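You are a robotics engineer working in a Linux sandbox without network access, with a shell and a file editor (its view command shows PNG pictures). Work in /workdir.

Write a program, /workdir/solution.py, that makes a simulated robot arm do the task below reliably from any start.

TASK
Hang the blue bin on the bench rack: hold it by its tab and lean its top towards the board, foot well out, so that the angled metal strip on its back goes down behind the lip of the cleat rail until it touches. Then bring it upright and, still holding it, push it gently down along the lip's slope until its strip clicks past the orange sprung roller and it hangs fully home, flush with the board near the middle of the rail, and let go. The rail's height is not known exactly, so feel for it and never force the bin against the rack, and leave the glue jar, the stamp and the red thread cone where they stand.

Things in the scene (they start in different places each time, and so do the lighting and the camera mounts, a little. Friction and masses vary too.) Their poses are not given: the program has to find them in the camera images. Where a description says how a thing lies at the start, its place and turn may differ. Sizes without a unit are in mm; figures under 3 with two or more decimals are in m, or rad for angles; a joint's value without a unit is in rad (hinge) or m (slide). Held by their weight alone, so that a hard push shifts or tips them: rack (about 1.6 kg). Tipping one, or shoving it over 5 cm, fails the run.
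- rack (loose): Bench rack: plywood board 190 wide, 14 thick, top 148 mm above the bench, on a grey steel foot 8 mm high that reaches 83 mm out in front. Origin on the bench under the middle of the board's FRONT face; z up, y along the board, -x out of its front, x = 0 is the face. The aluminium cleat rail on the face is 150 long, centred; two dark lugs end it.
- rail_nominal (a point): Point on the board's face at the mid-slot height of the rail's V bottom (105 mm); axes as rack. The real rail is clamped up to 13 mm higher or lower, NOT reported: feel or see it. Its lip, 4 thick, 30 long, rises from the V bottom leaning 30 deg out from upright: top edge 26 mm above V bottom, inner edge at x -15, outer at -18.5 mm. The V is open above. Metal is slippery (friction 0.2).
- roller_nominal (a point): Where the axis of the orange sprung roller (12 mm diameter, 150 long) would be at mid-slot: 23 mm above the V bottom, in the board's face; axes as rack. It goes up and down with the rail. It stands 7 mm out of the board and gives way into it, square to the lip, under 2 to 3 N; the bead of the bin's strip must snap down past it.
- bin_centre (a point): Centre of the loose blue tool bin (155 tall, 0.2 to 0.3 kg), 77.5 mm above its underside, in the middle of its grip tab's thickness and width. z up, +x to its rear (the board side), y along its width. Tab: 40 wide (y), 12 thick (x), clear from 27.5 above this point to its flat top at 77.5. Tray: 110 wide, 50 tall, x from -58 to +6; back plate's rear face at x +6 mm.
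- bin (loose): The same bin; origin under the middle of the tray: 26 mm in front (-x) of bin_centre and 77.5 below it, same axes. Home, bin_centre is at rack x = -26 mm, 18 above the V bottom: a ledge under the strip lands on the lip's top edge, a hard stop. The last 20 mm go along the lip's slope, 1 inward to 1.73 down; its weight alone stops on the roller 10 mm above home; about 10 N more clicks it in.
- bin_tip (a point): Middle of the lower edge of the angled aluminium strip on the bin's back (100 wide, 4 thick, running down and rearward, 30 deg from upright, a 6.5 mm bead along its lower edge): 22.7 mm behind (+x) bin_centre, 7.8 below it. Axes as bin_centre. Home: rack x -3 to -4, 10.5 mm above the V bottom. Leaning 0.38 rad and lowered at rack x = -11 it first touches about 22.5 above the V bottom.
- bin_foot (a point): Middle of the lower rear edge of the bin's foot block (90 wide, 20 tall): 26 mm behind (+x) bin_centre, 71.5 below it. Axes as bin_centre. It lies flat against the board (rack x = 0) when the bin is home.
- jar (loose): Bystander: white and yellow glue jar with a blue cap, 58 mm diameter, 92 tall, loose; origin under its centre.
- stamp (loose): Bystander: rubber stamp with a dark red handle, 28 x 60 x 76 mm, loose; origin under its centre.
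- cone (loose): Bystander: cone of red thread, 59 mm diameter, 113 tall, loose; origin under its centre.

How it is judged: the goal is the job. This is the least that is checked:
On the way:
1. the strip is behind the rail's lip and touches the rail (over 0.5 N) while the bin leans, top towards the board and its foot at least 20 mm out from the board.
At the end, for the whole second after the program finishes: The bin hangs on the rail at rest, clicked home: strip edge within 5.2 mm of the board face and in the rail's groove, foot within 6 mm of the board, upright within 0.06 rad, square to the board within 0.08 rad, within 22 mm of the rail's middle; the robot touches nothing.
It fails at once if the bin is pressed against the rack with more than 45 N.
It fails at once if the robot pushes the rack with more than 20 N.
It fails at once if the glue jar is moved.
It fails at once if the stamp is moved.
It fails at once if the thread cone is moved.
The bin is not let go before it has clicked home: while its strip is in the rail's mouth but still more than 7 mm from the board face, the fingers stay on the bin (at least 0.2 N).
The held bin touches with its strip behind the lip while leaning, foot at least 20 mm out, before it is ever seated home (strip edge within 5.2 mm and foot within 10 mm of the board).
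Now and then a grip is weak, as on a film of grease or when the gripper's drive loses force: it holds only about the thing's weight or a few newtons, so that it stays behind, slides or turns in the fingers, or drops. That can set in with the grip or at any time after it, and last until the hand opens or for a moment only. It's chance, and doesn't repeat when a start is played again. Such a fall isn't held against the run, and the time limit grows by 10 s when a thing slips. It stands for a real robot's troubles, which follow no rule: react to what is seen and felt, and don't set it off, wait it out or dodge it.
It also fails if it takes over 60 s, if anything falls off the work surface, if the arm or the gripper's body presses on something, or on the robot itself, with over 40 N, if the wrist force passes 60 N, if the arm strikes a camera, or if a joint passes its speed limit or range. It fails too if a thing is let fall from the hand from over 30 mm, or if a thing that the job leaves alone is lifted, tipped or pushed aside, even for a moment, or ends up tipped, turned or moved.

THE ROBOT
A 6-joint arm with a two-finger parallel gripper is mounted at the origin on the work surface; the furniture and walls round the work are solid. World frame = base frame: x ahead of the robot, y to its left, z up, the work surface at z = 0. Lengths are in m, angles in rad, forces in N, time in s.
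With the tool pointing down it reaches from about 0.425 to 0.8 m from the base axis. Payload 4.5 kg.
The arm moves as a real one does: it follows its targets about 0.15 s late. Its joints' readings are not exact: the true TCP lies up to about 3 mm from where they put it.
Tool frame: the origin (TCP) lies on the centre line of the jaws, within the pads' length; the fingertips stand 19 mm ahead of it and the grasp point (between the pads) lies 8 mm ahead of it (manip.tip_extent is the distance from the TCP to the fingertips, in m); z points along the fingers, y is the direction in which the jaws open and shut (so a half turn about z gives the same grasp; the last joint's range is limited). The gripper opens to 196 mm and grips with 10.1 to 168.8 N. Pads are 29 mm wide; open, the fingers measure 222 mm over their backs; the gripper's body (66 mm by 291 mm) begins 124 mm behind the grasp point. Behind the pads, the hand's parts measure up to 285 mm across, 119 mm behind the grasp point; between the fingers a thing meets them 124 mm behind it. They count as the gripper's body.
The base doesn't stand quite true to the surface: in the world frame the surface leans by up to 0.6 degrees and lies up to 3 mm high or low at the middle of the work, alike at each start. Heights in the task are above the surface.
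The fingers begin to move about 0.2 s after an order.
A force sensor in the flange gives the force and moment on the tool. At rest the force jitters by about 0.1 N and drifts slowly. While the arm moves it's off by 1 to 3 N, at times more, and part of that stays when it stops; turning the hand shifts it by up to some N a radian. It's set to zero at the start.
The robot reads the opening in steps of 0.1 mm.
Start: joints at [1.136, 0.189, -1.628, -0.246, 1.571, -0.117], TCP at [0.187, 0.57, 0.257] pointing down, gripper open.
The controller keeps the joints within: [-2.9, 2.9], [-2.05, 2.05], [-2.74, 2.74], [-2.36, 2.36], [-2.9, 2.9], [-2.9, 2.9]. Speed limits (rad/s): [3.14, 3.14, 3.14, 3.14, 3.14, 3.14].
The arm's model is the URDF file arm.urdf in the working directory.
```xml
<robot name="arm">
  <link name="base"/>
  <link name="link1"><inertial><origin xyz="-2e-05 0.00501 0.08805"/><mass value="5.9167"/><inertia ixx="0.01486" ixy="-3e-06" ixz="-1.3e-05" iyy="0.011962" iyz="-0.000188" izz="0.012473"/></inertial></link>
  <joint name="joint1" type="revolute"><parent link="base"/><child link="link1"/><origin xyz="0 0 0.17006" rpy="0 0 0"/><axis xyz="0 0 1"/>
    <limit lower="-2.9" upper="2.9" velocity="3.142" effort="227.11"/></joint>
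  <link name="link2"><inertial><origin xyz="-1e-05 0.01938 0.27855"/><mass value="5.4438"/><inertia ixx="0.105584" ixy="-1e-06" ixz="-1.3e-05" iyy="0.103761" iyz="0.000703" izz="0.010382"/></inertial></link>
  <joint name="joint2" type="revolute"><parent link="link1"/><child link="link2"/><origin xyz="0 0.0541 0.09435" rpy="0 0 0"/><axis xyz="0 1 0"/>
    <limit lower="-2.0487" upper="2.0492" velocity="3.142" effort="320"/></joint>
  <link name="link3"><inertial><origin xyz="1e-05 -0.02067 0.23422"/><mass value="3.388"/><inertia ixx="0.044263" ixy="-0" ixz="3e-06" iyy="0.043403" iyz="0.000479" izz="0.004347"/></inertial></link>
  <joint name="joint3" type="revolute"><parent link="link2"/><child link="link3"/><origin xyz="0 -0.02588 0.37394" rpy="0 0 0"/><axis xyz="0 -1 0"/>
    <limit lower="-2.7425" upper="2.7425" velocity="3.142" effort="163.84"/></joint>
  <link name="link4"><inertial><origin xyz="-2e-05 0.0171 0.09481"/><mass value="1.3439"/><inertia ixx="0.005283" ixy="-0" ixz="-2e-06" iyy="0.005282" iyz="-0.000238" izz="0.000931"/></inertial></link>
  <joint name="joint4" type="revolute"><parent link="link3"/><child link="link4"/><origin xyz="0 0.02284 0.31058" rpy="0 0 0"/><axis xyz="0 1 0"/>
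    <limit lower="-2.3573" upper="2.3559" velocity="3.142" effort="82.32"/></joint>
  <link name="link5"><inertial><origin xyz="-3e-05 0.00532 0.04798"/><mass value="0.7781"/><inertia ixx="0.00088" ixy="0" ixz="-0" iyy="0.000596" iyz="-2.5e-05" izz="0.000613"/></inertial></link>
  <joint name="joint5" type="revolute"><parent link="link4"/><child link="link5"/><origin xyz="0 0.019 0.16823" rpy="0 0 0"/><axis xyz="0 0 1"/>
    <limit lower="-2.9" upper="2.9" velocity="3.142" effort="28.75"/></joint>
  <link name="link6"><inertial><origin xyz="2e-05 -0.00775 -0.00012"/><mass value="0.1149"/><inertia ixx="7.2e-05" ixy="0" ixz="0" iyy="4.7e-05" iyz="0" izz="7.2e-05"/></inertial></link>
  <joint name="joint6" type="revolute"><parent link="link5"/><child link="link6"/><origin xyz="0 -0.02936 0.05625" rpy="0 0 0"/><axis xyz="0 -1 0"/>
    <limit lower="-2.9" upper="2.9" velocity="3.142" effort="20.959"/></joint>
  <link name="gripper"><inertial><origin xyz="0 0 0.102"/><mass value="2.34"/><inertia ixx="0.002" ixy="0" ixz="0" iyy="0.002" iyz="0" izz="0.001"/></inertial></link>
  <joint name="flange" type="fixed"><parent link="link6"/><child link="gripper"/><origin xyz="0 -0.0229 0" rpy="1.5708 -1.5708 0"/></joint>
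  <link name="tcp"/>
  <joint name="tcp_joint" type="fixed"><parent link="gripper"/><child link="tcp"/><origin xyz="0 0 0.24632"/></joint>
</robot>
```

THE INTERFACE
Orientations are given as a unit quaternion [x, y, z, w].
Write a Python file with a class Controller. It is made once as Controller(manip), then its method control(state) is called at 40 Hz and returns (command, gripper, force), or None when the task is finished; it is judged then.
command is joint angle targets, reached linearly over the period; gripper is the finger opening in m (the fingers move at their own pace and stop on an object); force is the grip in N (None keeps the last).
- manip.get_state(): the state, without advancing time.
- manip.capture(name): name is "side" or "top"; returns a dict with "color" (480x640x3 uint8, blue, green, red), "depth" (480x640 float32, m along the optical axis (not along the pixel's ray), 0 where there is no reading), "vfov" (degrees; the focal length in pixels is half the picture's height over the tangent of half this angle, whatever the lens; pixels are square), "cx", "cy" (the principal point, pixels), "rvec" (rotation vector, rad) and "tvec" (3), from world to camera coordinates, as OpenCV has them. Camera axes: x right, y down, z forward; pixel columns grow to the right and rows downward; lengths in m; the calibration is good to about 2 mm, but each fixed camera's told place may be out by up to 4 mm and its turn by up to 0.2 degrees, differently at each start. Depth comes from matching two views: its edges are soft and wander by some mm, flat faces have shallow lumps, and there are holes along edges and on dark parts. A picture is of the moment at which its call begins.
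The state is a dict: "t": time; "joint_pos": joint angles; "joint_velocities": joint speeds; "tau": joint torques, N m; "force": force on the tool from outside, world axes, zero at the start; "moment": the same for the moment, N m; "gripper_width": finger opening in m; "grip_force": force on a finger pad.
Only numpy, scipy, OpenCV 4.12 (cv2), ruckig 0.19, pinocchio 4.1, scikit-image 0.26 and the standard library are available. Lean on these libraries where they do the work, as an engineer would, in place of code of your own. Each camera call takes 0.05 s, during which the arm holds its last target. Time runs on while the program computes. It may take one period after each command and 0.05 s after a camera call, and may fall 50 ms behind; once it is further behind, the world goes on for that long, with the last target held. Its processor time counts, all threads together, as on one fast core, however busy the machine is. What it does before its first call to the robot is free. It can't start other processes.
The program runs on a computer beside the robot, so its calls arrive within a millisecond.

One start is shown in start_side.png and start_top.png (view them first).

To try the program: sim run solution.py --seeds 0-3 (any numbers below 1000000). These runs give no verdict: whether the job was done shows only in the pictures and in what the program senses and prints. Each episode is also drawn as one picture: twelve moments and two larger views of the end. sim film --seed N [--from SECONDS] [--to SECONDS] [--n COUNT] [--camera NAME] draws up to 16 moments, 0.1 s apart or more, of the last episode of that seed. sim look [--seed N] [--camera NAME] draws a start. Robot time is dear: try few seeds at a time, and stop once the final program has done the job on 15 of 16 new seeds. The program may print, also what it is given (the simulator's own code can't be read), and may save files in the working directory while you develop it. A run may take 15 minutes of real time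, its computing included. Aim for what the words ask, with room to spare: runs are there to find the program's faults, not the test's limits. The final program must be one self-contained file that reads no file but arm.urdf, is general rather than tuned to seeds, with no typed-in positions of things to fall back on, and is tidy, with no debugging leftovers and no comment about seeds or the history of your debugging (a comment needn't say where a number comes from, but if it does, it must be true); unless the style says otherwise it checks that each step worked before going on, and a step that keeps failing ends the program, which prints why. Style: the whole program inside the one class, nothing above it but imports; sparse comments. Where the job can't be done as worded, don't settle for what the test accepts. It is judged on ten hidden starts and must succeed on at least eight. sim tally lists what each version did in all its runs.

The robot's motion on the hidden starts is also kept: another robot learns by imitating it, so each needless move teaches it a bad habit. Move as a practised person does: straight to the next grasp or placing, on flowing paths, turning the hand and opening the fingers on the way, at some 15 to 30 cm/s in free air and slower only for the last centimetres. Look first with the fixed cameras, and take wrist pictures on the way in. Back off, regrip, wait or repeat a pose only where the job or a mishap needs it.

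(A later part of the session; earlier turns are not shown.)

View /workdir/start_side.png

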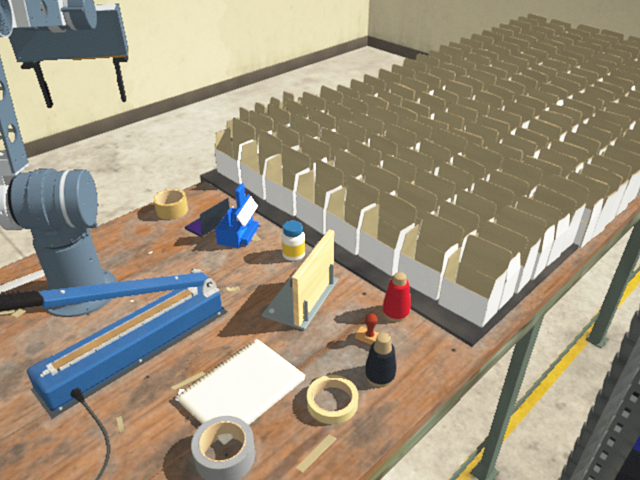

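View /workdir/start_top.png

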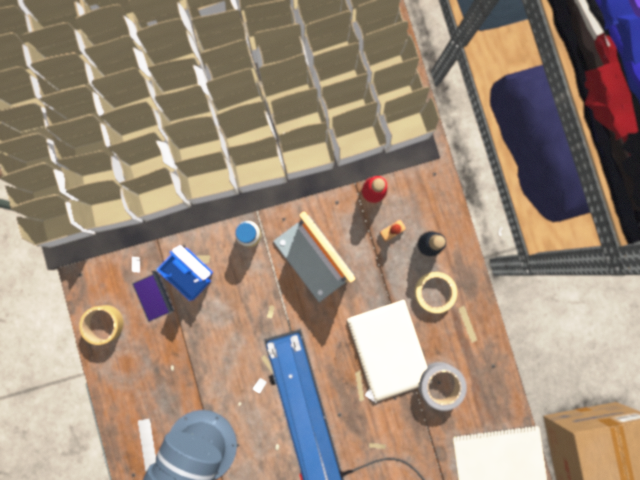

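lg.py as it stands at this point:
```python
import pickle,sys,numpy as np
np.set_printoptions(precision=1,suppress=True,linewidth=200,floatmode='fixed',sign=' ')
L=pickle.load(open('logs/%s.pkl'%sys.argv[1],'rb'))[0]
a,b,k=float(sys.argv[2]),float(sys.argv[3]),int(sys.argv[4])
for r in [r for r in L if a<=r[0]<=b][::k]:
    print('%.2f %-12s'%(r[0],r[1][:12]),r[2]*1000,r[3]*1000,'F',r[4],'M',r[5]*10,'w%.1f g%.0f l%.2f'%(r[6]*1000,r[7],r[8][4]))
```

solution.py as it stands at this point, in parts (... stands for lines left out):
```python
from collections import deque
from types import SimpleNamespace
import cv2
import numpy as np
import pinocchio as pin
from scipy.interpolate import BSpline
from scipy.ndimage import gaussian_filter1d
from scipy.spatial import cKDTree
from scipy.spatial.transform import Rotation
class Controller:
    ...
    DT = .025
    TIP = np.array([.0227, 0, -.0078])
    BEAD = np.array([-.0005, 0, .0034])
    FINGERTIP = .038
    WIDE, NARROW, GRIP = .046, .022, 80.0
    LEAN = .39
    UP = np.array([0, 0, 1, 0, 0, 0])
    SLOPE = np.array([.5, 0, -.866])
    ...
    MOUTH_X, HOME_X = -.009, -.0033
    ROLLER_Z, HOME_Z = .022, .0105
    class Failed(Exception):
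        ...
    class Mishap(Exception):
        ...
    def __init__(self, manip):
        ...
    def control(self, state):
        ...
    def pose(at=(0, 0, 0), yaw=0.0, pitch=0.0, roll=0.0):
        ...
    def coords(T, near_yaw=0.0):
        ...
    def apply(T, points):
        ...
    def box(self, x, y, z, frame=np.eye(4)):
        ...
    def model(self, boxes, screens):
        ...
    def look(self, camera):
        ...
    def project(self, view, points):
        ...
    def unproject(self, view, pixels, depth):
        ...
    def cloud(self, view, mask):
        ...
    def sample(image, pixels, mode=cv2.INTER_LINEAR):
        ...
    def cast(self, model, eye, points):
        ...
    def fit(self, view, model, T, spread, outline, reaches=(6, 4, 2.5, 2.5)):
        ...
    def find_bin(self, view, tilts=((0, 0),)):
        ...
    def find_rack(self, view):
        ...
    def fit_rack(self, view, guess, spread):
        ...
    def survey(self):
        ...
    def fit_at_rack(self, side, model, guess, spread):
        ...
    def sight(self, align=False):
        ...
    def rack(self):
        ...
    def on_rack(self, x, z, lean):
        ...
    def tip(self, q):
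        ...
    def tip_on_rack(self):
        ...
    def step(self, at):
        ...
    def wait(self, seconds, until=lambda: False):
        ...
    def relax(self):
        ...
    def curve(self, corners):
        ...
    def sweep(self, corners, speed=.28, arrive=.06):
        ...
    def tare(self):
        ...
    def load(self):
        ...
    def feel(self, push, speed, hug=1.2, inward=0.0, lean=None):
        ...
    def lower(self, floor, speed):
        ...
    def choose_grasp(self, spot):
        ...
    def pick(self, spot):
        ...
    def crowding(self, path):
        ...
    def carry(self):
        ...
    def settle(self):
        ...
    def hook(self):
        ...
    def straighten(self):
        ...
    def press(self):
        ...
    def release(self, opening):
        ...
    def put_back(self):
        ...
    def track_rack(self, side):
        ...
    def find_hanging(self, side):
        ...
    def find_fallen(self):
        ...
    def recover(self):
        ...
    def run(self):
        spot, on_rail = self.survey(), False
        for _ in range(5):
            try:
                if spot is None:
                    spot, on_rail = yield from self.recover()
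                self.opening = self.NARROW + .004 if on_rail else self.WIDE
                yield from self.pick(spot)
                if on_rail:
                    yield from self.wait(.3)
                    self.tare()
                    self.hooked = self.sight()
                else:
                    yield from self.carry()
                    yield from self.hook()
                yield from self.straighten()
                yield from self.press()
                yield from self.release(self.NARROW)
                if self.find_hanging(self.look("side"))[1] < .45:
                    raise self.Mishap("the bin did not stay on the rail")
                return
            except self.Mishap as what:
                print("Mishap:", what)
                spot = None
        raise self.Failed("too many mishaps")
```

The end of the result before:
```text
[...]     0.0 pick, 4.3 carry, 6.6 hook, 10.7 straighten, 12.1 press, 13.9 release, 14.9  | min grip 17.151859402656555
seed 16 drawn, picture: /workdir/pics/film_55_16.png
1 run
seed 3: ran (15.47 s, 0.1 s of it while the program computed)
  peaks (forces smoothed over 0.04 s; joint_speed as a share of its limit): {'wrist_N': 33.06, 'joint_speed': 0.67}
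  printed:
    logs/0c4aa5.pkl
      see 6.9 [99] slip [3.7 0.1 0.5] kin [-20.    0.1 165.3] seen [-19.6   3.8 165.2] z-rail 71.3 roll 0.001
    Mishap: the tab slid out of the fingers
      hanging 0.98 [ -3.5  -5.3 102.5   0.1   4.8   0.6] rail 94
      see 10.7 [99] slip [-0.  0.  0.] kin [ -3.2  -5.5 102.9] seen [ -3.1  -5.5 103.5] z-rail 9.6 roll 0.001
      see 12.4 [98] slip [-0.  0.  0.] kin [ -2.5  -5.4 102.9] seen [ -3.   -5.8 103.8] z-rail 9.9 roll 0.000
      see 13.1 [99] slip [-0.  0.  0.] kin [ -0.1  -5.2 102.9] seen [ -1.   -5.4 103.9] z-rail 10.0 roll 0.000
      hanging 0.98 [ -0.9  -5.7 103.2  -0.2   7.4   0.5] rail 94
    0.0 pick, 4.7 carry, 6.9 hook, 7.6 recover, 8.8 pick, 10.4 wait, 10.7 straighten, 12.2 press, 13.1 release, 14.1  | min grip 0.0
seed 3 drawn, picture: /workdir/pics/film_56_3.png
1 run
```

```bash
cd /workdir; python3 lg.py 89357d 7.7 12.4 4;  python3 lg.py 0c4aa5 7.5 8.1 1
```

```text
7.70 hook/lower   [-15.5  -0.0 134.4] [-15.5  -0.0 135.9] F [-2.3 -2.0 -2.5] M [ -0.9 -12.4  -0.5] w11.7 g80 l0.39
7.80 hook/settle/ [-15.6  -0.0 133.9] [-15.4   0.0 135.2] F [-3.4 -2.1  2.4] M [-2.2 -4.5 -0.7] w11.7 g80 l0.39
7.90 hook/settle/ [-16.0  -0.0 134.2] [-14.8   0.2 134.9] F [-2.3 -1.7  7.3] M [-2.6 -1.9 -0.1] w11.7 g80 l0.39
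8.00 hook/settle/ [-16.4  -0.0 134.7] [-14.4   0.2 134.8] F [-0.7 -2.1  9.7] M [-3.0 -4.1  0.1] w11.7 g80 l0.39
8.10 hook/settle/ [-16.5   0.0 135.2] [-14.6   0.2 134.8] F [ 1.0 -1.8  5.2] M [ -2.6 -14.8   0.2] w11.7 g80 l0.39
8.20 hook/settle/ [-16.6   0.0 135.3] [-14.7   0.2 135.0] F [ 0.6 -1.9  3.4] M [ -2.0 -15.1   0.2] w11.7 g80 l0.39
8.30 hook/settle/ [-16.8   0.0 135.4] [-15.5   0.2 135.1] F [-0.9 -1.5  4.4] M [ -1.8 -10.3  -0.5] w11.7 g80 l0.39
8.40 hook/settle/ [-17.1   0.0 135.6] [-16.6   0.1 135.0] F [-3.6 -2.3  3.1] M [-2.7 -4.0 -1.0] w11.7 g80 l0.39
8.50 hook/settle/ [-17.6   0.0 135.5] [-17.6   0.0 134.7] F [-3.8 -2.2 -0.9] M [-1.7 -8.0 -0.9] w11.7 g80 l0.39
8.60 hook/sweep   [-17.7   0.0 135.6] [-18.3  -0.0 134.6] F [-3.0 -2.2 -2.5] M [ -0.8 -12.3  -0.6] w11.7 g80 l0.39
8.70 hook/sweep   [-17.7   0.0 139.7] [-18.5  -0.1 134.8] F [-2.8 -2.2 -2.5] M [ -0.7 -12.6  -0.7] w11.7 g80 l0.39
8.80 hook/sweep   [-17.6   0.0 147.5] [-18.5  -0.1 136.5] F [-2.8 -1.6 -4.2] M [ -0.5 -12.9  -0.5] w11.7 g80 l0.39
8.90 hook/sweep   [-17.5   0.0 155.4] [-18.3  -0.0 142.5] F [-1.8 -2.4 -3.5] M [ -0.7 -12.8  -0.5] w11.7 g80 l0.39
9.00 hook/sweep   [-17.2   0.0 162.6] [-17.7   0.1 150.5] F [-2.9 -1.5 -2.8] M [ -0.9 -12.3  -0.7] w11.7 g80 l0.39
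9.10 hook/sweep   [-17.0  -0.0 165.0] [-17.2   0.1 158.2] F [-2.9 -1.7 -1.8] M [ -0.6 -12.0  -0.5] w11.7 g80 l0.39
9.25 hook/sweep   [-16.7   0.2 163.9] [-16.8   0.4 163.9] F [-2.7 -1.9 -2.5] M [ -0.5 -11.9  -0.6] w11.7 g80 l0.39
9.35 hook/sweep   [-14.7   0.1 158.7] [-16.9   0.3 164.5] F [-2.2 -1.6 -2.0] M [ -0.4 -12.8  -0.6] w11.7 g80 l0.39
9.45 hook/sweep   [-13.2   0.0 151.2] [-15.5   0.6 162.9] F [-2.9 -1.4 -1.0] M [ -0.4 -11.3  -0.8] w11.7 g80 l0.39
9.55 hook/sweep   [-12.7   0.0 145.4] [-13.9   0.6 156.6] F [-2.0 -1.6 -2.0] M [ -0.8 -12.8  -0.4] w11.7 g80 l0.39
9.65 hook/sweep   [-12.5   0.0 141.4] [-13.3   0.4 149.4] F [-2.6 -2.2 -3.2] M [ -1.0 -12.7  -0.6] w11.7 g80 l0.39
9.75 hook/sweep   [-12.5   0.0 138.8] [-13.0   0.3 144.1] F [-2.2 -1.7 -2.9] M [ -0.7 -12.8  -0.5] w11.7 g80 l0.39
9.85 hook/sweep   [-12.5   0.0 138.3] [-12.7   0.3 140.6] F [-2.1 -2.0 -2.5] M [ -0.8 -12.7  -0.6] w11.7 g80 l0.39
9.95 hook/lower   [-12.5   0.0 137.4] [-12.6   0.2 138.9] F [-2.6 -1.6 -2.1] M [ -0.8 -12.5  -0.6] w11.7 g80 l0.39
10.05 hook/lower   [-12.5   0.0 136.5] [-12.5   0.1 138.1] F [-2.5 -1.9 -2.4] M [ -0.7 -12.4  -0.5] w11.7 g80 l0.39
10.15 hook/lower   [-12.5   0.0 135.6] [-12.4   0.1 137.2] F [-2.7 -1.5 -2.5] M [ -0.6 -12.4  -0.6] w11.7 g80 l0.39
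10.25 hook/lower   [-12.5   0.0 134.7] [-12.5   0.0 136.2] F [-2.6 -2.0 -3.0] M [ -0.7 -12.4  -0.6] w11.7 g80 l0.39
10.35 hook/lower   [-12.5   0.0 133.8] [-12.5   0.0 135.3] F [-2.8 -1.7 -2.7] M [ -0.6 -12.3  -0.6] w11.7 g80 l0.39
10.45 hook/lower   [-12.5   0.0 132.9] [-12.5   0.0 134.3] F [-3.0 -1.5 -2.2] M [ -0.6 -12.2  -0.6] w11.7 g80 l0.39
10.55 hook/settle/ [-12.6  -0.0 132.6] [-12.0   0.1 133.8] F [-1.7 -1.8 -1.4] M [ -0.3 -15.3  -1.2] w11.7 g80 l0.39
10.65 hook/settle/ [-12.5  -0.0 132.5] [-11.8  -0.0 133.3] F [ 0.3 -1.6  0.2] M [ -0.1 -18.6  -1.3] w11.7 g80 l0.39
10.80 straighten/f [-12.3   0.0 132.5] [-11.8   0.0 133.1] F [ 1.1 -1.7  1.0] M [ -0.1 -20.4  -1.5] w11.7 g80 l0.39
10.90 straighten/f [-12.0   0.0 132.5] [-11.7   0.0 132.5] F [ 2.3 -1.8  2.5] M [  0.0 -23.9  -1.7] w11.7 g80 l0.37
11.00 straighten/f [-11.6   0.0 132.4] [-12.0  -0.4 131.5] F [ 1.0 -1.4 -0.0] M [  1.1 -21.1  -1.5] w11.7 g80 l0.35
11.10 straighten/f [-11.2   0.0 132.4] [-11.9  -0.5 131.4] F [ 1.6 -1.5 -0.8] M [  1.3 -19.5  -1.2] w11.7 g80 l0.32
11.20 straighten/f [-10.9  -0.0 132.4] [-11.6  -0.6 131.3] F [ 0.2 -1.0 -0.4] M [  0.5 -17.3  -1.1] w11.7 g80 l0.29
11.30 straighten/f [-10.5  -0.0 132.4] [-11.4  -0.7 131.2] F [ 0.4 -1.4 -1.2] M [  0.1 -15.4  -1.0] w11.7 g80 l0.24
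11.40 straighten/f [-10.3  -0.0 132.3] [-11.1  -0.7 131.1] F [ 0.1 -1.2 -1.4] M [ -0.0 -13.8  -0.9] w11.7 g80 l0.20
11.50 straighten/f [-10.0   0.0 132.2] [-10.9  -0.7 131.0] F [-0.5 -2.1 -1.4] M [ -0.6 -11.9  -1.2] w11.7 g80 l0.16
11.60 straighten/f [ -9.7   0.0 132.2] [-10.6  -0.7 130.9] F [-0.6 -1.9 -1.8] M [ -0.1 -10.3  -1.3] w11.7 g80 l0.11
11.70 straighten/f [ -9.4   0.0 132.1] [-10.3  -0.7 130.8] F [-0.1 -2.0 -1.1] M [-0.3 -9.4 -1.2] w11.7 g80 l0.08
11.80 straighten/f [ -9.1  -0.0 132.1] [-10.1  -0.7 130.7] F [ 0.1 -1.6 -1.4] M [ 0.0 -8.4 -1.2] w11.7 g80 l0.04
11.90 straighten/f [ -8.9  -0.0 132.1] [ -9.9  -0.7 130.7] F [-0.8 -1.0 -0.5] M [ 0.2 -7.0 -1.4] w11.7 g80 l0.02
12.00 straighten/f [ -8.8   0.0 132.1] [ -9.7  -0.7 130.7] F [-0.9 -2.3 -0.5] M [-0.2 -6.4 -1.5] w11.7 g80 l0.01
12.10 straighten/f [ -8.7   0.0 132.1] [ -9.6  -0.7 130.7] F [-0.5 -1.7 -0.4] M [ 0.1 -6.1 -1.4] w11.7 g80 l0.00
12.20 press/feel   [ -8.1   0.0 131.2] [ -9.5  -0.7 130.7] F [-1.4 -2.2 -1.0] M [-1.1 -3.4 -1.4] w11.7 g80 l0.00
12.30 press/feel   [ -7.6   0.0 130.3] [ -9.2  -0.4 130.5] F [-2.0 -2.0 -2.2] M [-0.8 -0.3 -0.9] w11.7 g80 l0.00
12.40 press/feel   [ -7.3   0.0 129.4] [ -8.8  -0.3 130.4] F [-5.5 -2.9 -0.3] M [-3.2 11.3 -2.3] w11.7 g80 l0.00
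7.50 hook/sweep   [ -9.1   0.0 131.4] [ -9.7   0.6 141.9] F [ 1.7  0.1 -0.8] M [ -0.2 -10.8  -0.2] w16.0 g0 l0.39
7.53 hook/sweep   [ -9.1   0.0 130.3] [ -9.6   0.5 140.0] F [ 1.4 -0.1 -1.0] M [ -0.1 -10.8  -0.0] w16.0 g0 l0.39
7.55 hook/sweep   [ -9.0   0.0 129.3] [ -9.5   0.4 138.2] F [ 1.5 -0.4 -1.8] M [ -0.2 -11.1  -0.1] w14.4 g0 l0.39
7.58 hook/sweep   [ -9.0   0.0 128.4] [ -9.4   0.3 136.6] F [ 1.7 -0.5 -1.2] M [ -0.0 -11.1  -0.2] w11.1 g0 l0.39
7.60 hook/sweep   [ -9.0   0.0 127.6] [ -9.4   0.2 135.0] F [ 1.1 -0.6 -0.8] M [ -0.1 -10.9  -0.1] w7.1 g0 l0.39
7.62 recover/swee [ -9.3   0.2 133.8] [ -9.3   0.2 133.7] F [-3.4  0.2 19.6] M [ 1.3 30.4 -0.8] w4.2 g12 l0.39
7.65 recover/swee [ -9.3   0.2 133.9] [ -8.4   0.3 133.7] F [-4.7  0.0 43.5] M [-0.2 54.9 -0.4] w2.6 g20 l0.39
7.67 recover/swee [ -9.3   0.2 134.4] [ -7.0   0.3 133.9] F [-1.4 -0.5 39.5] M [-0.7 42.0  0.0] w1.6 g17 l0.39
7.70 recover/swee [ -9.3   0.2 135.2] [ -6.1   0.3 134.2] F [ 1.1 -0.7 31.7] M [-0.7 28.6 -0.0] w1.0 g14 l0.39
7.72 recover/swee [ -9.3   0.2 136.4] [ -6.0   0.3 134.4] F [-0.6 -0.8 25.8] M [-0.6 24.4  0.0] w0.6 g12 l0.39
7.75 recover/swee [ -9.3   0.2 138.2] [ -6.3   0.3 134.5] F [ 0.2 -0.4 17.9] M [-0.3 12.9  0.0] w0.5 g9 l0.39
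7.78 recover/swee [ -9.3   0.2 140.3] [ -6.7   0.3 134.7] F [ 1.0 -0.8 10.6] M [-0.2  3.4 -0.1] w0.4 g6 l0.39
7.80 recover/swee [ -9.3   0.2 143.0] [ -7.3   0.2 134.9] F [ 1.1 -0.8  4.5] M [-0.1 -3.2 -0.1] w0.4 g3 l0.39
7.83 recover/swee [ -9.3   0.2 146.0] [ -8.1   0.3 135.2] F [ 0.6 -0.6 -1.0] M [-0.0 -9.4 -0.1] w0.4 g0 l0.39
7.85 recover/swee [ -9.3   0.2 149.5] [ -8.7   0.2 135.7] F [ 0.8 -0.8 -2.4] M [ -0.2 -10.6  -0.1] w2.1 g0 l0.39
7.88 recover/swee [ -9.3   0.2 153.5] [ -9.3   0.2 136.5] F [ 0.8 -0.5 -3.0] M [ -0.1 -10.9  -0.1] w5.3 g0 l0.39
7.90 recover/swee [ -9.3   0.2 157.8] [ -9.6   0.2 137.9] F [ 0.6 -1.0 -2.8] M [ -0.2 -10.9  -0.0] w9.5 g0 l0.39
7.92 recover/swee [ -9.3   0.2 162.4] [ -9.8   0.2 139.9] F [ 0.5 -0.6 -2.6] M [ -0.1 -11.1  -0.1] w14.2 g0 l0.39
7.95 recover/swee [ -9.3   0.2 167.0] [ -9.8   0.2 142.3] F [ 0.4 -0.3 -2.7] M [ -0.1 -10.9  -0.1] w19.3 g0 l0.39
7.97 recover/swee [ -9.3   0.2 171.6] [ -9.8   0.2 145.2] F [ 0.2 -0.4 -3.3] M [ -0.1 -11.0  -0.0] w24.5 g0 l0.39
8.00 recover/swee [ -9.3   0.2 175.9] [ -9.6   0.2 148.5] F [ 0.6 -0.8 -2.8] M [ -0.1 -10.9   0.0] w29.9 g0 l0.39
8.03 recover/swee [ -9.3   0.2 179.7] [ -9.6   0.2 152.2] F [ 0.4 -0.6 -1.2] M [ -0.0 -10.8  -0.1] w35.3 g0 l0.39
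8.05 recover/swee [ -9.3   0.2 183.2] [ -9.4   0.2 156.2] F [ 1.4 -0.6 -2.1] M [ -0.1 -10.8   0.0] w39.7 g0 l0.39
8.07 recover/swee [ -9.3   0.2 186.2] [ -9.3   0.2 160.3] F [ 1.2 -0.3 -1.7] M [ -0.2 -10.7  -0.1] w42.2 g0 l0.39
8.10 recover/swee [ -9.3   0.2 188.7] [ -9.2   0.2 164.6] F [ 1.1 -0.3 -1.2] M [ -0.1 -10.6  -0.0] w43.8 g0 l0.39
```

```bash
cd /workdir; python3 - <<'E'
s=open('solution.py').read()
def rep(a,b,n=1):
    global s
    assert s.count(a)==n,(s.count(a),a); s=s.replace(a,b)
rep('''                    yield from self.hook()
                yield from self.straighten()
''','''                    yield from self.hook()
                    yield from self.straighten()
''')
rep('''                if self.find_hanging(self.look("side"))[1] < .45:
                    raise self.Mishap("the bin did not stay on the rail")
''','''                T, score = self.find_hanging(self.look("side"))
                if score < .45:
                    raise self.Mishap("the bin did not stay on the rail")
                x, y, _ = 1000 * self.apply(np.linalg.inv(self.rack()) @ T, self.TIP)
                print(f"The bin hangs; its strip is seen {-x:.1f} mm from the board and {abs(y):.1f} mm off the middle.")
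''')
open('solution.py','w').write(s)
E
cat solution.py; awk 'length>125' solution.py
```

```text
from collections import deque
from types import SimpleNamespace

import cv2
import numpy as np
import pinocchio as pin
from scipy.interpolate import BSpline
from scipy.ndimage import gaussian_filter1d
from scipy.spatial import cKDTree
from scipy.spatial.transform import Rotation


class Controller:
    """Hangs the bin on the cleat rail. Moves are planned for the strip's edge: (x, y, z, yaw, lean, roll)."""

    DT = .025
    TIP = np.array([.0227, 0, -.0078])
    BEAD = np.array([-.0005, 0, .0034])
    FINGERTIP = .038
    WIDE, NARROW, GRIP = .046, .022, 80.0
    LEAN = .39
    UP = np.array([0, 0, 1, 0, 0, 0])
    SLOPE = np.array([.5, 0, -.866])
    # The strip's edge on the rack: x on the way in and at home; height over the V bottom on the roller and at home.
    MOUTH_X, HOME_X = -.009, -.0033
    ROLLER_Z, HOME_Z = .022, .0105

    class Failed(Exception):
        pass

    class Mishap(Exception):
        pass

    def __init__(self, manip):
        self.manip = manip
        self.arm = pin.buildModelFromUrdf("arm.urdf")
        self.data = self.arm.createData()
        self.tcp, self.flange = self.arm.getFrameId("tcp"), self.arm.getFrameId("gripper")
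        self.limits = np.array([2.9, 2.05, 2.74, 2.36, 2.9, 2.9]) - .02
        plastic = [
            self.box((-6, 6), (-20, 20), (20, 77.5)),
            self.box((0, 6), (-50, 50), (-77.5, 27.5)),
            self.box((-58, 6), (-55, 55), (-77.5, -73.5)),
            self.box((-58, -54), (-55, 55), (-77.5, -27.5)),
            self.box((-58, 6), (-55, -51), (-77.5, -27.5)),
            self.box((-58, 6), (51, 55), (-77.5, -27.5)),
            self.box((6, 26), (-45, 45), (-71.5, -51.5))]
        strip = self.box((-2, 2), (-50, 50), (0, 36), self.pose(self.TIP, pitch=-np.pi / 6))
        fingers = self.box((-20, 20), (-22, 22), (33, 160))
        self.bin_model = self.model(plastic, [strip])
        self.held_model = self.model(plastic, [strip, fingers])
        self.rack_model = self.model(
            [self.box((0, 14), (-95, 95), (8, 148)), self.box((-83, 26), (-95, 95), (0, 8))],
            [self.box((-18, 0), (-80, 80), (100, 128))])
        self.job = self.run()
        self.q = None
        self.forces = deque(maxlen=14)
        self.opening = self.WIDE
        self.holding = False

    def control(self, state):
        self.state = state
        self.forces.append(np.r_[state["force"], state["moment"]])
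        if self.q is None:
            self.q = np.array(state["joint_pos"])
        try:
            next(self.job)
        except StopIteration:
            return None
        except self.Failed as why:
            print("Stopped:", why)
            return None
        return self.q, self.opening, self.GRIP

    # Geometry

    @staticmethod
    def pose(at=(0, 0, 0), yaw=0.0, pitch=0.0, roll=0.0):
        T = np.eye(4)
        T[:3, :3] = pin.rpy.rpyToMatrix(float(roll), float(pitch), float(yaw))
        T[:3, 3] = at
        return T

    @staticmethod
    def coords(T, near_yaw=0.0):
        roll, pitch, yaw = pin.rpy.matrixToRpy(T[:3, :3].copy())
        return np.r_[T[:3, 3], near_yaw + (yaw - near_yaw + np.pi) % (2 * np.pi) - np.pi, pitch, roll]

    @staticmethod
    def apply(T, points):
        return points @ T[:3, :3].T + T[:3, 3]

    # Vision

    def box(self, x, y, z, frame=np.eye(4)):
        span = np.array([x, y, z]) / 1000
        return frame @ self.pose(span.mean(1)), (span[:, 1] - span[:, 0]) / 2

    def model(self, boxes, screens):
        edges, along, faces, normals, margins = [], [], [], [], []
        for T, half in boxes:
            ticks = [np.linspace(-h, h, 2 * int(np.ceil(h / .0025)) + 1)[1::2] for h in half]
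            for a in range(3):
                b, c = (a + 1) % 3, (a + 2) % 3
                grid = [[-h, h] for h in half]
                grid[a] = ticks[a]
                p = np.stack(np.meshgrid(*grid), -1).reshape(-1, 3)
                edges.append(self.apply(T, p))
                along.append(np.tile(T[:3, a], (len(p), 1)))
                grid = list(ticks)
                grid[a] = [-half[a], half[a]]
                p = np.stack(np.meshgrid(*grid), -1).reshape(-1, 3)
                faces.append(self.apply(T, p))
                normals.append(np.sign(p[:, [a]]) * T[:3, a])
                margins.append((half - abs(p))[:, [b, c]].min(1))
        inner = np.concatenate(margins) > .007
        faces = np.vstack(faces)
        return SimpleNamespace(
            frames=np.array([np.linalg.inv(T) for T, _ in boxes + screens]),
            halves=np.array([h for _, h in boxes + screens]), own=len(boxes),
            edges=np.vstack(edges), along=np.vstack(along), skin=cKDTree(faces),
            faces=faces[inner], normals=np.vstack(normals)[inner])

    def look(self, camera):
        shot = self.manip.capture(camera)
        T = np.eye(4)
        T[:3, :3], T[:3, 3] = cv2.Rodrigues(np.array(shot["rvec"], float))[0], shot["tvec"]
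        color = shot["color"].astype(np.float32)
        b, _, r = cv2.split(color)
        return SimpleNamespace(
            T=T, inv=np.linalg.inv(T), color=color, depth=shot["depth"], blue=(b - r) / (b + r + 30),
            f=len(color) / 2 / np.tan(np.radians(shot["vfov"]) / 2), c=np.array([shot["cx"], shot["cy"]]))

    def project(self, view, points):
        p = self.apply(view.T, points)
        return p[:, :2] / p[:, 2:] * view.f + view.c

    def unproject(self, view, pixels, depth):
        rays = np.c_[(pixels - view.c) / view.f, np.ones(len(pixels))]
        return self.apply(view.inv, rays * depth[:, None])

    def cloud(self, view, mask):
        v, u = np.nonzero(mask & (view.depth > 0))
        return self.unproject(view, np.c_[u, v], view.depth[v, u]), (v, u)

    @staticmethod
    def sample(image, pixels, mode=cv2.INTER_LINEAR):
        pixels = pixels.astype(np.float32)
        return cv2.remap(image, pixels[..., 0], pixels[..., 1], mode)

    def cast(self, model, eye, points):
        """Per box, the share of the way from eye to each point at which the ray enters it."""
        R = model.frames[:, :3, :3]
        start = (R @ eye + model.frames[:, :3, 3])[:, :, None]
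        inverse = 1 / (R @ (points - eye).T + 1e-12)
        mid, reach = -start * inverse, model.halves[:, :, None] * abs(inverse)
        near, far = (mid - reach).max(1), (mid + reach).min(1)
        return np.where(near < far, near, np.inf)

    def fit(self, view, model, T, spread, outline, reaches=(6, 4, 2.5, 2.5)):
        """Refine pose T on colour edges and face depths; spread: how far it may shift and turn, in its own axes."""
        total = np.zeros(7)
        for reach in reaches:
            eye = self.apply(np.linalg.inv(T), view.inv[:3, 3])
            ray = model.edges - eye
            across = np.cross(ray, model.along)
            size = np.linalg.norm(across, axis=1)
            seen = (self.cast(model, eye, model.edges).min(0) > .999) & (size > .3 * np.linalg.norm(ray, axis=1))
            p, n = model.edges[seen], across[seen] / size[seen, None]
            if outline:
                hits = [self.cast(model, eye, p + s * n) for s in (.001, -.001, .005, -.005)]
                a, b, far_a, far_b = [np.isfinite(h.min(0)) & (h.argmin(0) < model.own) for h in hits]
                keep = (a != b) & ~np.where(a, far_b, far_a)
                p, n = p[keep], (n * np.where(a, -1, 1)[:, None])[keep]
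            at = self.project(view, self.apply(T, p))
            step = self.project(view, self.apply(T, p + .001 * n)) - at
            scale = .001 / np.linalg.norm(step, axis=1)
            offsets = np.arange(-reach - 1, reach + 1.1, .5)
            lines = at[:, None] + offsets[:, None] * (step * scale[:, None] / .001)[:, None]
            profile = self.sample(view.blue if outline else view.color, lines)
            slope = profile[:, :-2] - profile[:, 2:]
            slope = slope / .08 if outline else np.linalg.norm(slope, axis=2) / 12
            inner = slope[:, 1:-1]
            peaks = np.where((inner >= slope[:, :-2]) & (inner > slope[:, 2:]), inner, 0)
            k = (peaks * np.exp(-.5 * (offsets[2:-2] / reach * (1 if outline else 1.5)) ** 2)).argmax(1)
            i = np.arange(len(k))
            l, m, r = slope[i, k], slope[i, k + 1], slope[i, k + 2]
            found = peaks[i, k] > 1
            gap = (offsets[k + 2] + .25 * (l - r) / np.minimum(l - 2 * m + r, -1e-6)) * scale
            rows, errors = [np.c_[n, np.cross(p, n), np.full(len(p), outline)][found]], [gap[found]]

            ray = model.faces - eye
            ray /= np.linalg.norm(ray, axis=1)[:, None]
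            seen = np.nonzero((ray * model.normals).sum(1) < -.35)[0]
            for shift in np.vstack([np.zeros(3), .008 * np.vstack([view.T[:2, :3], -view.T[:2, :3]]) @ T[:3, :3]]):
                seen = seen[abs(self.cast(model, eye, model.faces[seen] + shift).min(0) - 1) < (.012 if shift.any() else .001)]
            if len(seen):
                q, n = model.faces[seen], model.normals[seen]
                px = self.project(view, self.apply(T, q))
                z = self.sample(view.depth, px[None], cv2.INTER_NEAREST)[0]
                off = ((self.apply(np.linalg.inv(T), self.unproject(view, px, z)) - q) * n).sum(1)
                rows.append(.5 * np.c_[n, np.cross(q, n), np.zeros(len(q))][abs(off) < .03])
                errors.append(.5 * off[abs(off) < .03])
            J, e, move = np.vstack(rows), np.concatenate(errors), np.zeros(7)
            prior = (.003 / np.r_[spread, .002]) ** 2
            for width in (.005, .003, .0015, .0015):
                w = 1 / (1 + ((e - J @ move) / width) ** 2)
                move = np.linalg.solve(J.T * w @ J + np.diag(prior), J.T @ (w * e) - prior * total)
            total[:6] += move[:6]
            delta = self.pose(move[:3])
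            delta[:3, :3] = Rotation.from_rotvec(move[3:6]).as_matrix()
            T = T @ delta
        return T, np.mean(found & (abs(gap - move[6]) < .0023))

    def find_bin(self, view, tilts=((0, 0),)):
        _, g, r = cv2.split(view.color)
        _, labels, stats, _ = cv2.connectedComponentsWithStats(((view.blue > .25) & (g > r)).astype(np.uint8))
        best = None, 0
        for k in np.nonzero((stats[:, 4] > 400) & (stats[:, 4] < 4000))[0]:
            points, _ = self.cloud(view, labels == k)
            points = points[np.linalg.norm((points - np.median(points, 0))[:, :2], axis=1) < .1]
            if len(points) < 300 or not .11 < np.percentile(points[:, 2], 99) < .18:
                continue
            tab = np.median(points[points[:, 2] > np.percentile(points[:, 2], 96)], 0)
            points = points[::len(points) // 150]
            guesses = [self.pose((tab[0], tab[1], .14), yaw, *tilt) @ self.pose((0, 0, -.0625))
                       for yaw in np.arange(0, 2 * np.pi, np.pi / 12) for tilt in tilts]
            misses = [self.bin_model.skin.query(self.apply(np.linalg.inv(T), points), distance_upper_bound=.015)[0]
                      for T in guesses]
            give = .1 if len(tilts) > 1 else .003
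            for i in np.argsort(np.minimum(misses, .015).mean(1))[:1 + len(tilts)]:
                T, score = self.fit(view, self.bin_model, guesses[i], (.05, .05, .01, give, give, 1), True, (8, 6, 4, 2.5, 2.5))
                if score > best[1]:
                    best = T, score
        return best

    def find_rack(self, view):
        points, (v, u) = self.cloud(view, view.depth > 0)
        high = (points[:, 2] > .1) & (points[:, 2] < .17)
        mask = np.zeros(view.depth.shape, np.uint8)
        mask[v[high], u[high]] = 1
        _, labels, stats, _ = cv2.connectedComponentsWithStats(mask)
        best = None, 0
        for k in np.nonzero((stats[:, 4] > 400) & (stats[:, 4] < 3000))[0]:
            p, where = self.cloud(view, labels == k)
            b, g, r = view.color[where].T
            top = p[(g > .8 * r) & (b < .9 * g) & (p[:, 2] > .132), :2]
            if len(top) < 100:
                continue
            variance, axes = np.linalg.eigh(np.cov(top.T))
            width, length = np.sqrt(12 * variance)
            if width > .04 or not .14 < length < .24:
                continue
            middle = top.mean(0) + axes[:, 1] * np.percentile((top - top.mean(0)) @ axes[:, 1], (2, 98)).mean()
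            # The rail widens the board's front side.
            across = (p[:, :2] - middle) @ axes[:, 0]
            normal = -axes[:, 0] * np.sign(across[abs(across) < .025].mean())
            guess = self.pose((*(middle - .007 * normal), 0), np.arctan2(normal[1], normal[0]))
            best = max(best, self.fit_rack(view, guess, (.05, .05, .01, .002, .002, 1)), key=lambda found: found[1])
        return best

    def fit_rack(self, view, guess, spread):
        return max((self.fit(view, self.rack_model, guess @ self.pose((x, 0, 0)), spread, False, (4, 3, 2.5, 2.5))
                    for x in (0, -.005, .005)), key=lambda found: found[1])

    def survey(self):
        for _ in range(3):
            top, side = self.look("top"), self.look("side")
            (bin_top, a), (rack, b) = self.find_bin(top), self.find_rack(top)
            if min(a, b) < .4:
                continue
            spread = (.02, .02, .02, .002, .002, .002)
            bin_side, a = self.fit(side, self.bin_model, bin_top, spread, True, (8, 6, 4, 2.5, 2.5))
            guess = self.pose((bin_side - bin_top)[:3, 3]) @ rack
            self.rack_seen, b = self.fit_rack(side, guess, spread)
            if a > .55 and b > .4:
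                break
        else:
            raise self.Failed("cannot find the bin and the rack")
        self.rack_yaw = self.coords(rack)[3]
        # Where the side camera sees things, less where the top camera does, and less where the arm finds them.
        self.parallax = (bin_side - bin_top + self.rack_seen - rack)[:3, 3] / 2
        self.skew = self.parallax / 2
        # Depth is lumpy, so the rack's range is averaged with the range that the bin implies.
        axis = side.T[2, :3]
        self.rack_seen[:3, 3] += axis * (axis @ (guess - self.rack_seen)[:3, 3]) / 2

        points, _ = self.cloud(top, top.depth > 0)
        local = self.apply(np.linalg.inv(rack), points)
        rail = (abs(local[:, 0] + .009) < .005) & (abs(local[:, 1]) < .06) & (local[:, 2] > .09)
        self.rail = np.clip(np.median(local[rail, 2]) - .020, .092, .118) if rail.sum() > 30 else .118
        own = np.all(abs(self.apply(np.linalg.inv(bin_top), points)[:, :2] - (-.016, 0)) < (.05, .063), axis=1)
        near = np.linalg.norm(points - (bin_top + rack)[:3, 3] / 2, axis=1) < .35
        self.clutter = points[near & ~own & (points[:, 2] > .02)][::8]
        return self.coords(self.pose((bin_top + bin_side)[:3, 3] / 2, self.coords(bin_top)[3]) @ self.pose(self.TIP))

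    def fit_at_rack(self, side, model, guess, spread):
        """Fit the bin where the board and the rail may hide part of it."""
        height = 1000 * self.rail
        screens = [self.box((0, 14), (-97, 97), (8, 150)), self.box((-20, 0), (-84, 84), (height, height + 28))]
< truncated lines 301-352 >
...in.log6(self.data.oMf[self.tcp].actInv(goal)).vector
            J = pin.computeFrameJacobian(self.arm, self.data, q, self.tcp)
            q = q + np.linalg.solve(J.T @ J + 1e-6 * np.eye(6), J.T @ error)
        if np.any(abs(q) > self.limits) or np.linalg.norm(error) > .002:
            raise self.Failed("the move is out of the arm's reach")
        self.q = self.q + (q - self.q) / max(1, abs(q - self.q).max() / (2.6 * self.DT))
        self.at = np.array(at)
        yield
        if self.holding and self.state["gripper_width"] < .007:
            self.holding = False
            raise self.Mishap("the tab slid out of the fingers")

    def wait(self, seconds, until=lambda: False):
        for _ in range(round(seconds / self.DT)):
            yield from self.step(self.at)
            if until():
                return True
        return False

    def relax(self):
        self.at = self.coords(self.tip(self.state["joint_pos"]), self.at[3])

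    def curve(self, corners):
        n, k = len(corners) + 1, min(2, len(corners))
        knots = np.r_[[0] * k, np.linspace(0, 1, n - k + 1), [1] * k]
        return BSpline(knots, np.array([self.at, *corners]), k)(np.linspace(0, 1, 200))

    def sweep(self, corners, speed=.28, arrive=.06):
        """Follow a path that rounds the corners, gently over its first and last centimetres."""
        path = self.curve(corners)
        moves = np.diff(path, axis=0)
        ds = np.maximum(np.linalg.norm(moves[:, :3], axis=1), .17 * np.linalg.norm(moves[:, 3:], axis=1)) + 1e-9
        s = np.cumsum(ds) - ds / 2
        bend = np.linalg.norm(np.gradient(moves[:, :3] / ds[:, None], axis=0), axis=1) / ds
        v = np.min([np.full(len(s), speed), np.sqrt(1.2 / (bend + 1e-6)), arrive + 4 * (ds.sum() - s)], axis=0)
        v[[0, -1]] = np.minimum(v[[0, -1]], .03)
        v = np.sqrt((v ** 2 + 1.4 * abs(s[:, None] - s)).min(1))
        t = np.r_[0, np.cumsum(ds / v)]
        ticks = np.arange(-2 * self.DT, t[-1] + 3 * self.DT, self.DT)
        samples = np.array([np.interp(ticks, t, c) for c in path.T]).T
        self.forces.clear()
        for at in [*gaussian_filter1d(samples, 1.5, axis=0, mode="nearest"), path[-1]]:
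            heading = (at - self.at)[:3] / (np.linalg.norm((at - self.at)[:3]) + 1e-6)
            yield from self.step(at)
            if heading[2] < .7 and heading @ (self.forces[0] - self.forces[-1])[:3] > 13:
                self.relax()
                raise self.Mishap("bumped into something")

    def tare(self):
        self.zero = np.median(self.forces, axis=0)

    def load(self):
        """Contact force and moment about the strip's edge, in the rack's axes."""
        wrench = np.mean(list(self.forces)[-2:], axis=0) - self.zero
        lever = self.tip(self.state["joint_pos"])[:3, 3] - self.data.oMf[self.flange].translation
        R = self.rack()[:3, :3]
        return wrench[:3] @ R, (wrench[3:] - np.cross(lever, wrench[:3])) @ R

    def feel(self, push, speed, hug=1.2, inward=0.0, lean=None):
        """One period of sinking until `push` bears, with up to `hug` against the lip; leans about the bead."""
        force, moment = self.load()
        lack = push - force[2]
        sink = speed if force[2] < .7 else np.clip(.0012 * (lack - np.clip(lack, -3, 0)), -speed, speed)
        give = np.clip(.001 * (force[0] - np.clip(.8 * force[2], 0, hug)), -.01, .01)
        at = self.at.copy()
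        at[:3] += self.rack()[:3, :3] @ (give + inward * sink, 0, -sink) * self.DT
        if force[2] > 5:
            at[5] += np.clip(.15 * (moment[0] - np.clip(moment[0], -.25, .25)), -.1, .1) * self.DT
        if lean is not None:
            at[:3] += (self.pose(at[:3], *at[3:]) - self.pose(at[:3], at[3], lean, at[5]))[:3, :3] @ self.BEAD
            at[4] = lean
        yield from self.step(at)

    def lower(self, floor, speed):
        """Sink until something bears on the bin, or the strip's edge is down to `floor` on the rack."""
        self.tare()
        while self.tip_on_rack()[2] > floor:
            yield from self.step(self.at - speed * self.DT * self.UP)
            if self.load()[0][2] > 1.4:
                return True
            if self.load()[0][2] < .5:
                self.tare()
        return False

    # The job

    def choose_grasp(self, spot):
        """Pick the half turn, and the ways round, that keep the wrist in range with the least turning."""
        now = self.q[0] - self.q[5]
        bearings = np.array([np.arctan2(p[1], p[0]) for p in (spot, self.rack_seen[:3, 3])])
        turns = 2 * np.pi * np.arange(-2, 3)
        options = [(abs(pick + side - now) + 2 * abs(hang - pick), side, pick, hang)
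                   for side in (np.pi / 2, -np.pi / 2) for pick in spot[3] + turns for hang in self.rack_yaw + turns
                   if abs(bearings - (pick + side, hang + side)).max() < 2.65]
        _, side, pick, self.rack_yaw = min(options)
        self.hold = self.pose((0, 0, self.FINGERTIP + self.manip.tip_extent) - self.TIP, side, roll=np.pi)
        self.at = self.coords(self.tip(self.q), now - side)
        return np.r_[spot[:3], pick, spot[4:]]

    def pick(self, spot):
        spot = self.choose_grasp(spot)
        distance = np.linalg.norm((spot - self.at)[:2])
        above = spot + .055 * self.UP
        if distance > .3:
            middle = (self.at + above) / 2 + .03 * self.UP
            middle[:2] *= max(np.hypot(*self.at[:2]), np.hypot(*spot[:2])) / np.hypot(*middle[:2])
            corners = [middle, above + .045 * self.UP, above]
        elif distance > .008 or abs(spot - self.at)[3:].max() > .1:
            height = max(self.at[2], above[2] + .02)
            corners = [np.r_[self.at[:2], height, self.at[3:]], np.r_[spot[:2], height, spot[3:]], above]
        else:
            corners = [np.r_[spot[:2], min(self.at[2], above[2]), spot[3:]]]
        yield from self.sweep([*corners, spot])
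        self.opening = 0.0
        yield from self.wait(1.0, lambda: self.state["grip_force"] > .6 * self.GRIP)
        if not .009 < self.state["gripper_width"] < .016 or self.state["grip_force"] < .3 * self.GRIP:
            raise self.Mishap("no firm grip on the tab")
        self.holding = True

    def crowding(self, path):
        """Cost of the bin's passing close to things, or over them, along a path."""
        cost = 0
        for at in path[::8]:
            p = self.apply(np.linalg.inv(self.pose(at[:3], *at[3:])), self.clutter)
            beside = np.linalg.norm(np.maximum(abs(p[:, :2] - (-.039, 0)) - (.043, .055), 0), axis=1)
            clear = np.maximum(beside, -.07 - p[:, 2])
            cost += 10 * max(0, .03 - clear.min(initial=1)) + .3 * max(0, .02 - beside.min(initial=1))
        return cost

    def carry(self):
        self.stand = self.at.copy()
        front, end = self.on_rack(-.07, .178, .75 * self.LEAN), self.on_rack(-.017, .165, self.LEAN)
        x, y, _ = self.tip_on_rack()
        out = self.rack()[:2, 0] * (max(0, x + .07) if abs(y) < .18 else 0)
        routes = []
        for height in (.06, .125):
            lifted = np.r_[self.at[:2] - out, self.at[2] + height, self.at[3:]]
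            half = np.r_[lifted[:2], self.at[2] + height / 2, self.at[3:]]
            for bow in (0, .03, .06):
                middle = (lifted + front) / 2
                middle[:2] -= bow * self.rack()[:2, 0]
                middle[2], middle[4] = max(middle[2], .165), .15 * self.LEAN
                corners = [half, lifted, middle, front, end]
                path = self.curve(corners)
                routes.append((np.linalg.norm(np.diff(path[:, :3], axis=0), axis=1).sum() + self.crowding(path), corners))
        self.route = min(routes, key=lambda route: route[0])[1]
        yield from self.sweep(self.route, speed=.25, arrive=.08)

    def settle(self):
        """Slide off the roller until the lip's inner face bears: nothing else pushes so hard towards the board."""
        felt = 0
        for _ in range(120):
            yield from self.feel(3.0, .005, hug=4)
            force, _ = self.load()
            felt = felt + 1 if force[2] > 2 and .5 < force[0] / force[2] < 1.1 else 0
            x, _, z = self.tip_on_rack()
            if felt > 3 or x < -.018 or z < self.rail:
                break
        return felt > 3

    def hook(self):
        """Lower the leaning strip behind the lip until it lies between lip and roller."""
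        for shift in (0, .003, -.003):
            self.sight(align=True)
            over = self.on_rack(self.MOUTH_X + shift, .157, self.LEAN)
            start = self.on_rack(self.MOUTH_X + shift, self.rail + self.ROLLER_Z + .009, self.LEAN)
            yield from self.sweep([over, start], speed=.08, arrive=.02)
            if (yield from self.lower(self.rail + .002, .009)) and (yield from self.settle()):
                self.hooked = self.sight()
                return
            print("The strip did not land behind the lip; trying again.")
            yield from self.sweep([np.r_[self.at[:2], over[2:]], self.on_rack(-.017, .165, self.LEAN)], speed=.08)
        raise self.Failed("cannot get the strip behind the lip")

    def straighten(self):
        for lean in self.at[4] * (1 + np.cos(np.linspace(0, np.pi, 56))) / 2:
            yield from self.feel(2.0, .003, lean=lean)

    def press(self):
        """Push down the lip's slope to the hard stop, and see that the bin has come home."""
        for limit in (13, 20):
            stopped = False
            for _ in range(320):
                above = self.tip_on_rack()[2] - (self.hooked[2] - self.ROLLER_Z + self.HOME_Z)
                stopped = self.load()[0][2] > limit
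                if stopped or above < -.045:
                    break
                yield from self.feel(limit + 4, .009, inward=.577 if above > 0 else 0)
            self.relax()
            yield from self.step(self.at - np.r_[.001 * self.rack()[:3, :3] @ self.SLOPE, 0, 0, 0])
            seen = self.sight()
            travel = self.SLOPE @ (seen - self.hooked)
            short = self.SLOPE @ ((self.HOME_X, 0, self.rail + self.HOME_Z) - seen)
            if stopped and (travel > .008 or limit >= 20 and short < .007) and abs(seen[1]) < .022:
                return
        raise self.Mishap("the bin does not click home")

    def release(self, opening):
        self.holding, self.opening = False, opening
        if not (yield from self.wait(1.5, lambda: self.state["gripper_width"] > .018)):
            raise self.Failed("the fingers do not open")
        yield from self.sweep([self.at + .07 * self.UP], speed=.2, arrive=.15)

    def put_back(self):
        corners = []
        if self.tip_on_rack()[0] > -.06:
            unhooked = self.at + .03 * self.UP
            unhooked[:2] -= .017 * (1 - self.at[4] / self.LEAN) * self.rack()[:2, 0]
            corners = [unhooked, self.on_rack(-.07, .19, self.at[4]), self.route[2] + .02 * self.UP]
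        above = self.stand + .045 * self.UP
        yield from self.sweep([*corners, np.r_[above[:2], max(self.at[2], above[2]), above[3:]], above], speed=.2)
        if not (yield from self.lower(.06, .02)):
            raise self.Failed("cannot feel the bench under the bin")
        yield from self.release(self.WIDE)

    def track_rack(self, side):
        T, score = self.fit_rack(side, self.rack_seen, (.02, .02, .002, .001, .001, .05))
        move = self.coords(np.linalg.inv(self.rack_seen) @ T)
        if score > .6 and (abs(move[0]) > .003 or abs(move[3]) > .02):
            self.rack_seen, self.rack_yaw = T, self.rack_yaw + move[3]

    def find_hanging(self, side):
        hung = self.on_rack(-.006, self.rail + .014, 0)
        guess = self.pose(hung[:3] + self.skew, hung[3]) @ self.pose(-self.TIP)
        T, score = self.fit_at_rack(side, self.bin_model, guess, (.02, .02, .02, .003, .02, .003))
        return self.pose(-self.skew) @ T, score * (np.linalg.norm((T - guess)[:3, 3]) < .025)

    def find_fallen(self):
        """The loose bin, hanging on the rail, standing, or propped on something: its pose and whether it hangs."""
        side = self.look("side")
        self.track_rack(side)
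        T, score = self.find_hanging(side)
        if score > .7:
            return T, True
        views = (side, self.skew), (self.look("top"), self.skew - self.parallax)
        for tilts, give, good in ((((0, 0),), .003, .88), (((0, 0), (.2, 0), (-.2, 0), (0, .2), (0, -.2)), .1, .7)):
            for view, skew in views:
                T, score = self.find_bin(view, tilts)
                if score > .3:
                    T, score = self.fit_at_rack(view, self.bin_model, T, (.02, .02, .02, give, give, .2))
                if score > good:
                    return self.pose(-skew) @ T, False
        return None, False

    def recover(self):
        if self.holding:
            yield from self.put_back()
        self.opening = self.WIDE
        x, _, z = self.tip_on_rack()
        if x > -.06 and z < .19:
            self.relax()
            yield from self.sweep([self.at + (.195 - z) * self.UP], arrive=.15)
        yield from self.wait(.5)
        for _ in range(3):
            T, on_rail = self.find_fallen()
            if T is not None:
                return self.coords(T @ self.pose(self.TIP)), on_rail
            yield from self.sweep([np.r_[self.at[:3] + (0, 0, .04), self.at[3], 0, 0]])
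        raise self.Failed("the bin has fallen over or out of sight")

    def run(self):
        spot, on_rail = self.survey(), False
        for _ in range(5):
            try:
                if spot is None:
                    spot, on_rail = yield from self.recover()
                self.opening = self.NARROW + .004 if on_rail else self.WIDE
                yield from self.pick(spot)
                if on_rail:
                    yield from self.wait(.3)
                    self.tare()
                    self.hooked = self.sight()
                else:
                    yield from self.carry()
                    yield from self.hook()
                    yield from self.straighten()
                yield from self.press()
                yield from self.release(self.NARROW)
                T, score = self.find_hanging(self.look("side"))
                if score < .45:
                    raise self.Mishap("the bin did not stay on the rail")
                x, y, _ = 1000 * self.apply(np.linalg.inv(self.rack()) @ T, self.TIP)
                print(f"The bin hangs; its strip is seen {-x:.1f} mm from the board and {abs(y):.1f} mm off the middle.")
                return
            except self.Mishap as what:
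                print("Mishap:", what)
                spot = None
        raise self.Failed("too many mishaps")
                seen = seen[abs(self.cast(model, eye, model.faces[seen] + shift).min(0) - 1) < (.012 if shift.any() else .001)]
                T, score = self.fit(view, self.bin_model, guesses[i], (.05, .05, .01, give, give, 1), True, (8, 6, 4, 2.5, 2.5))
```

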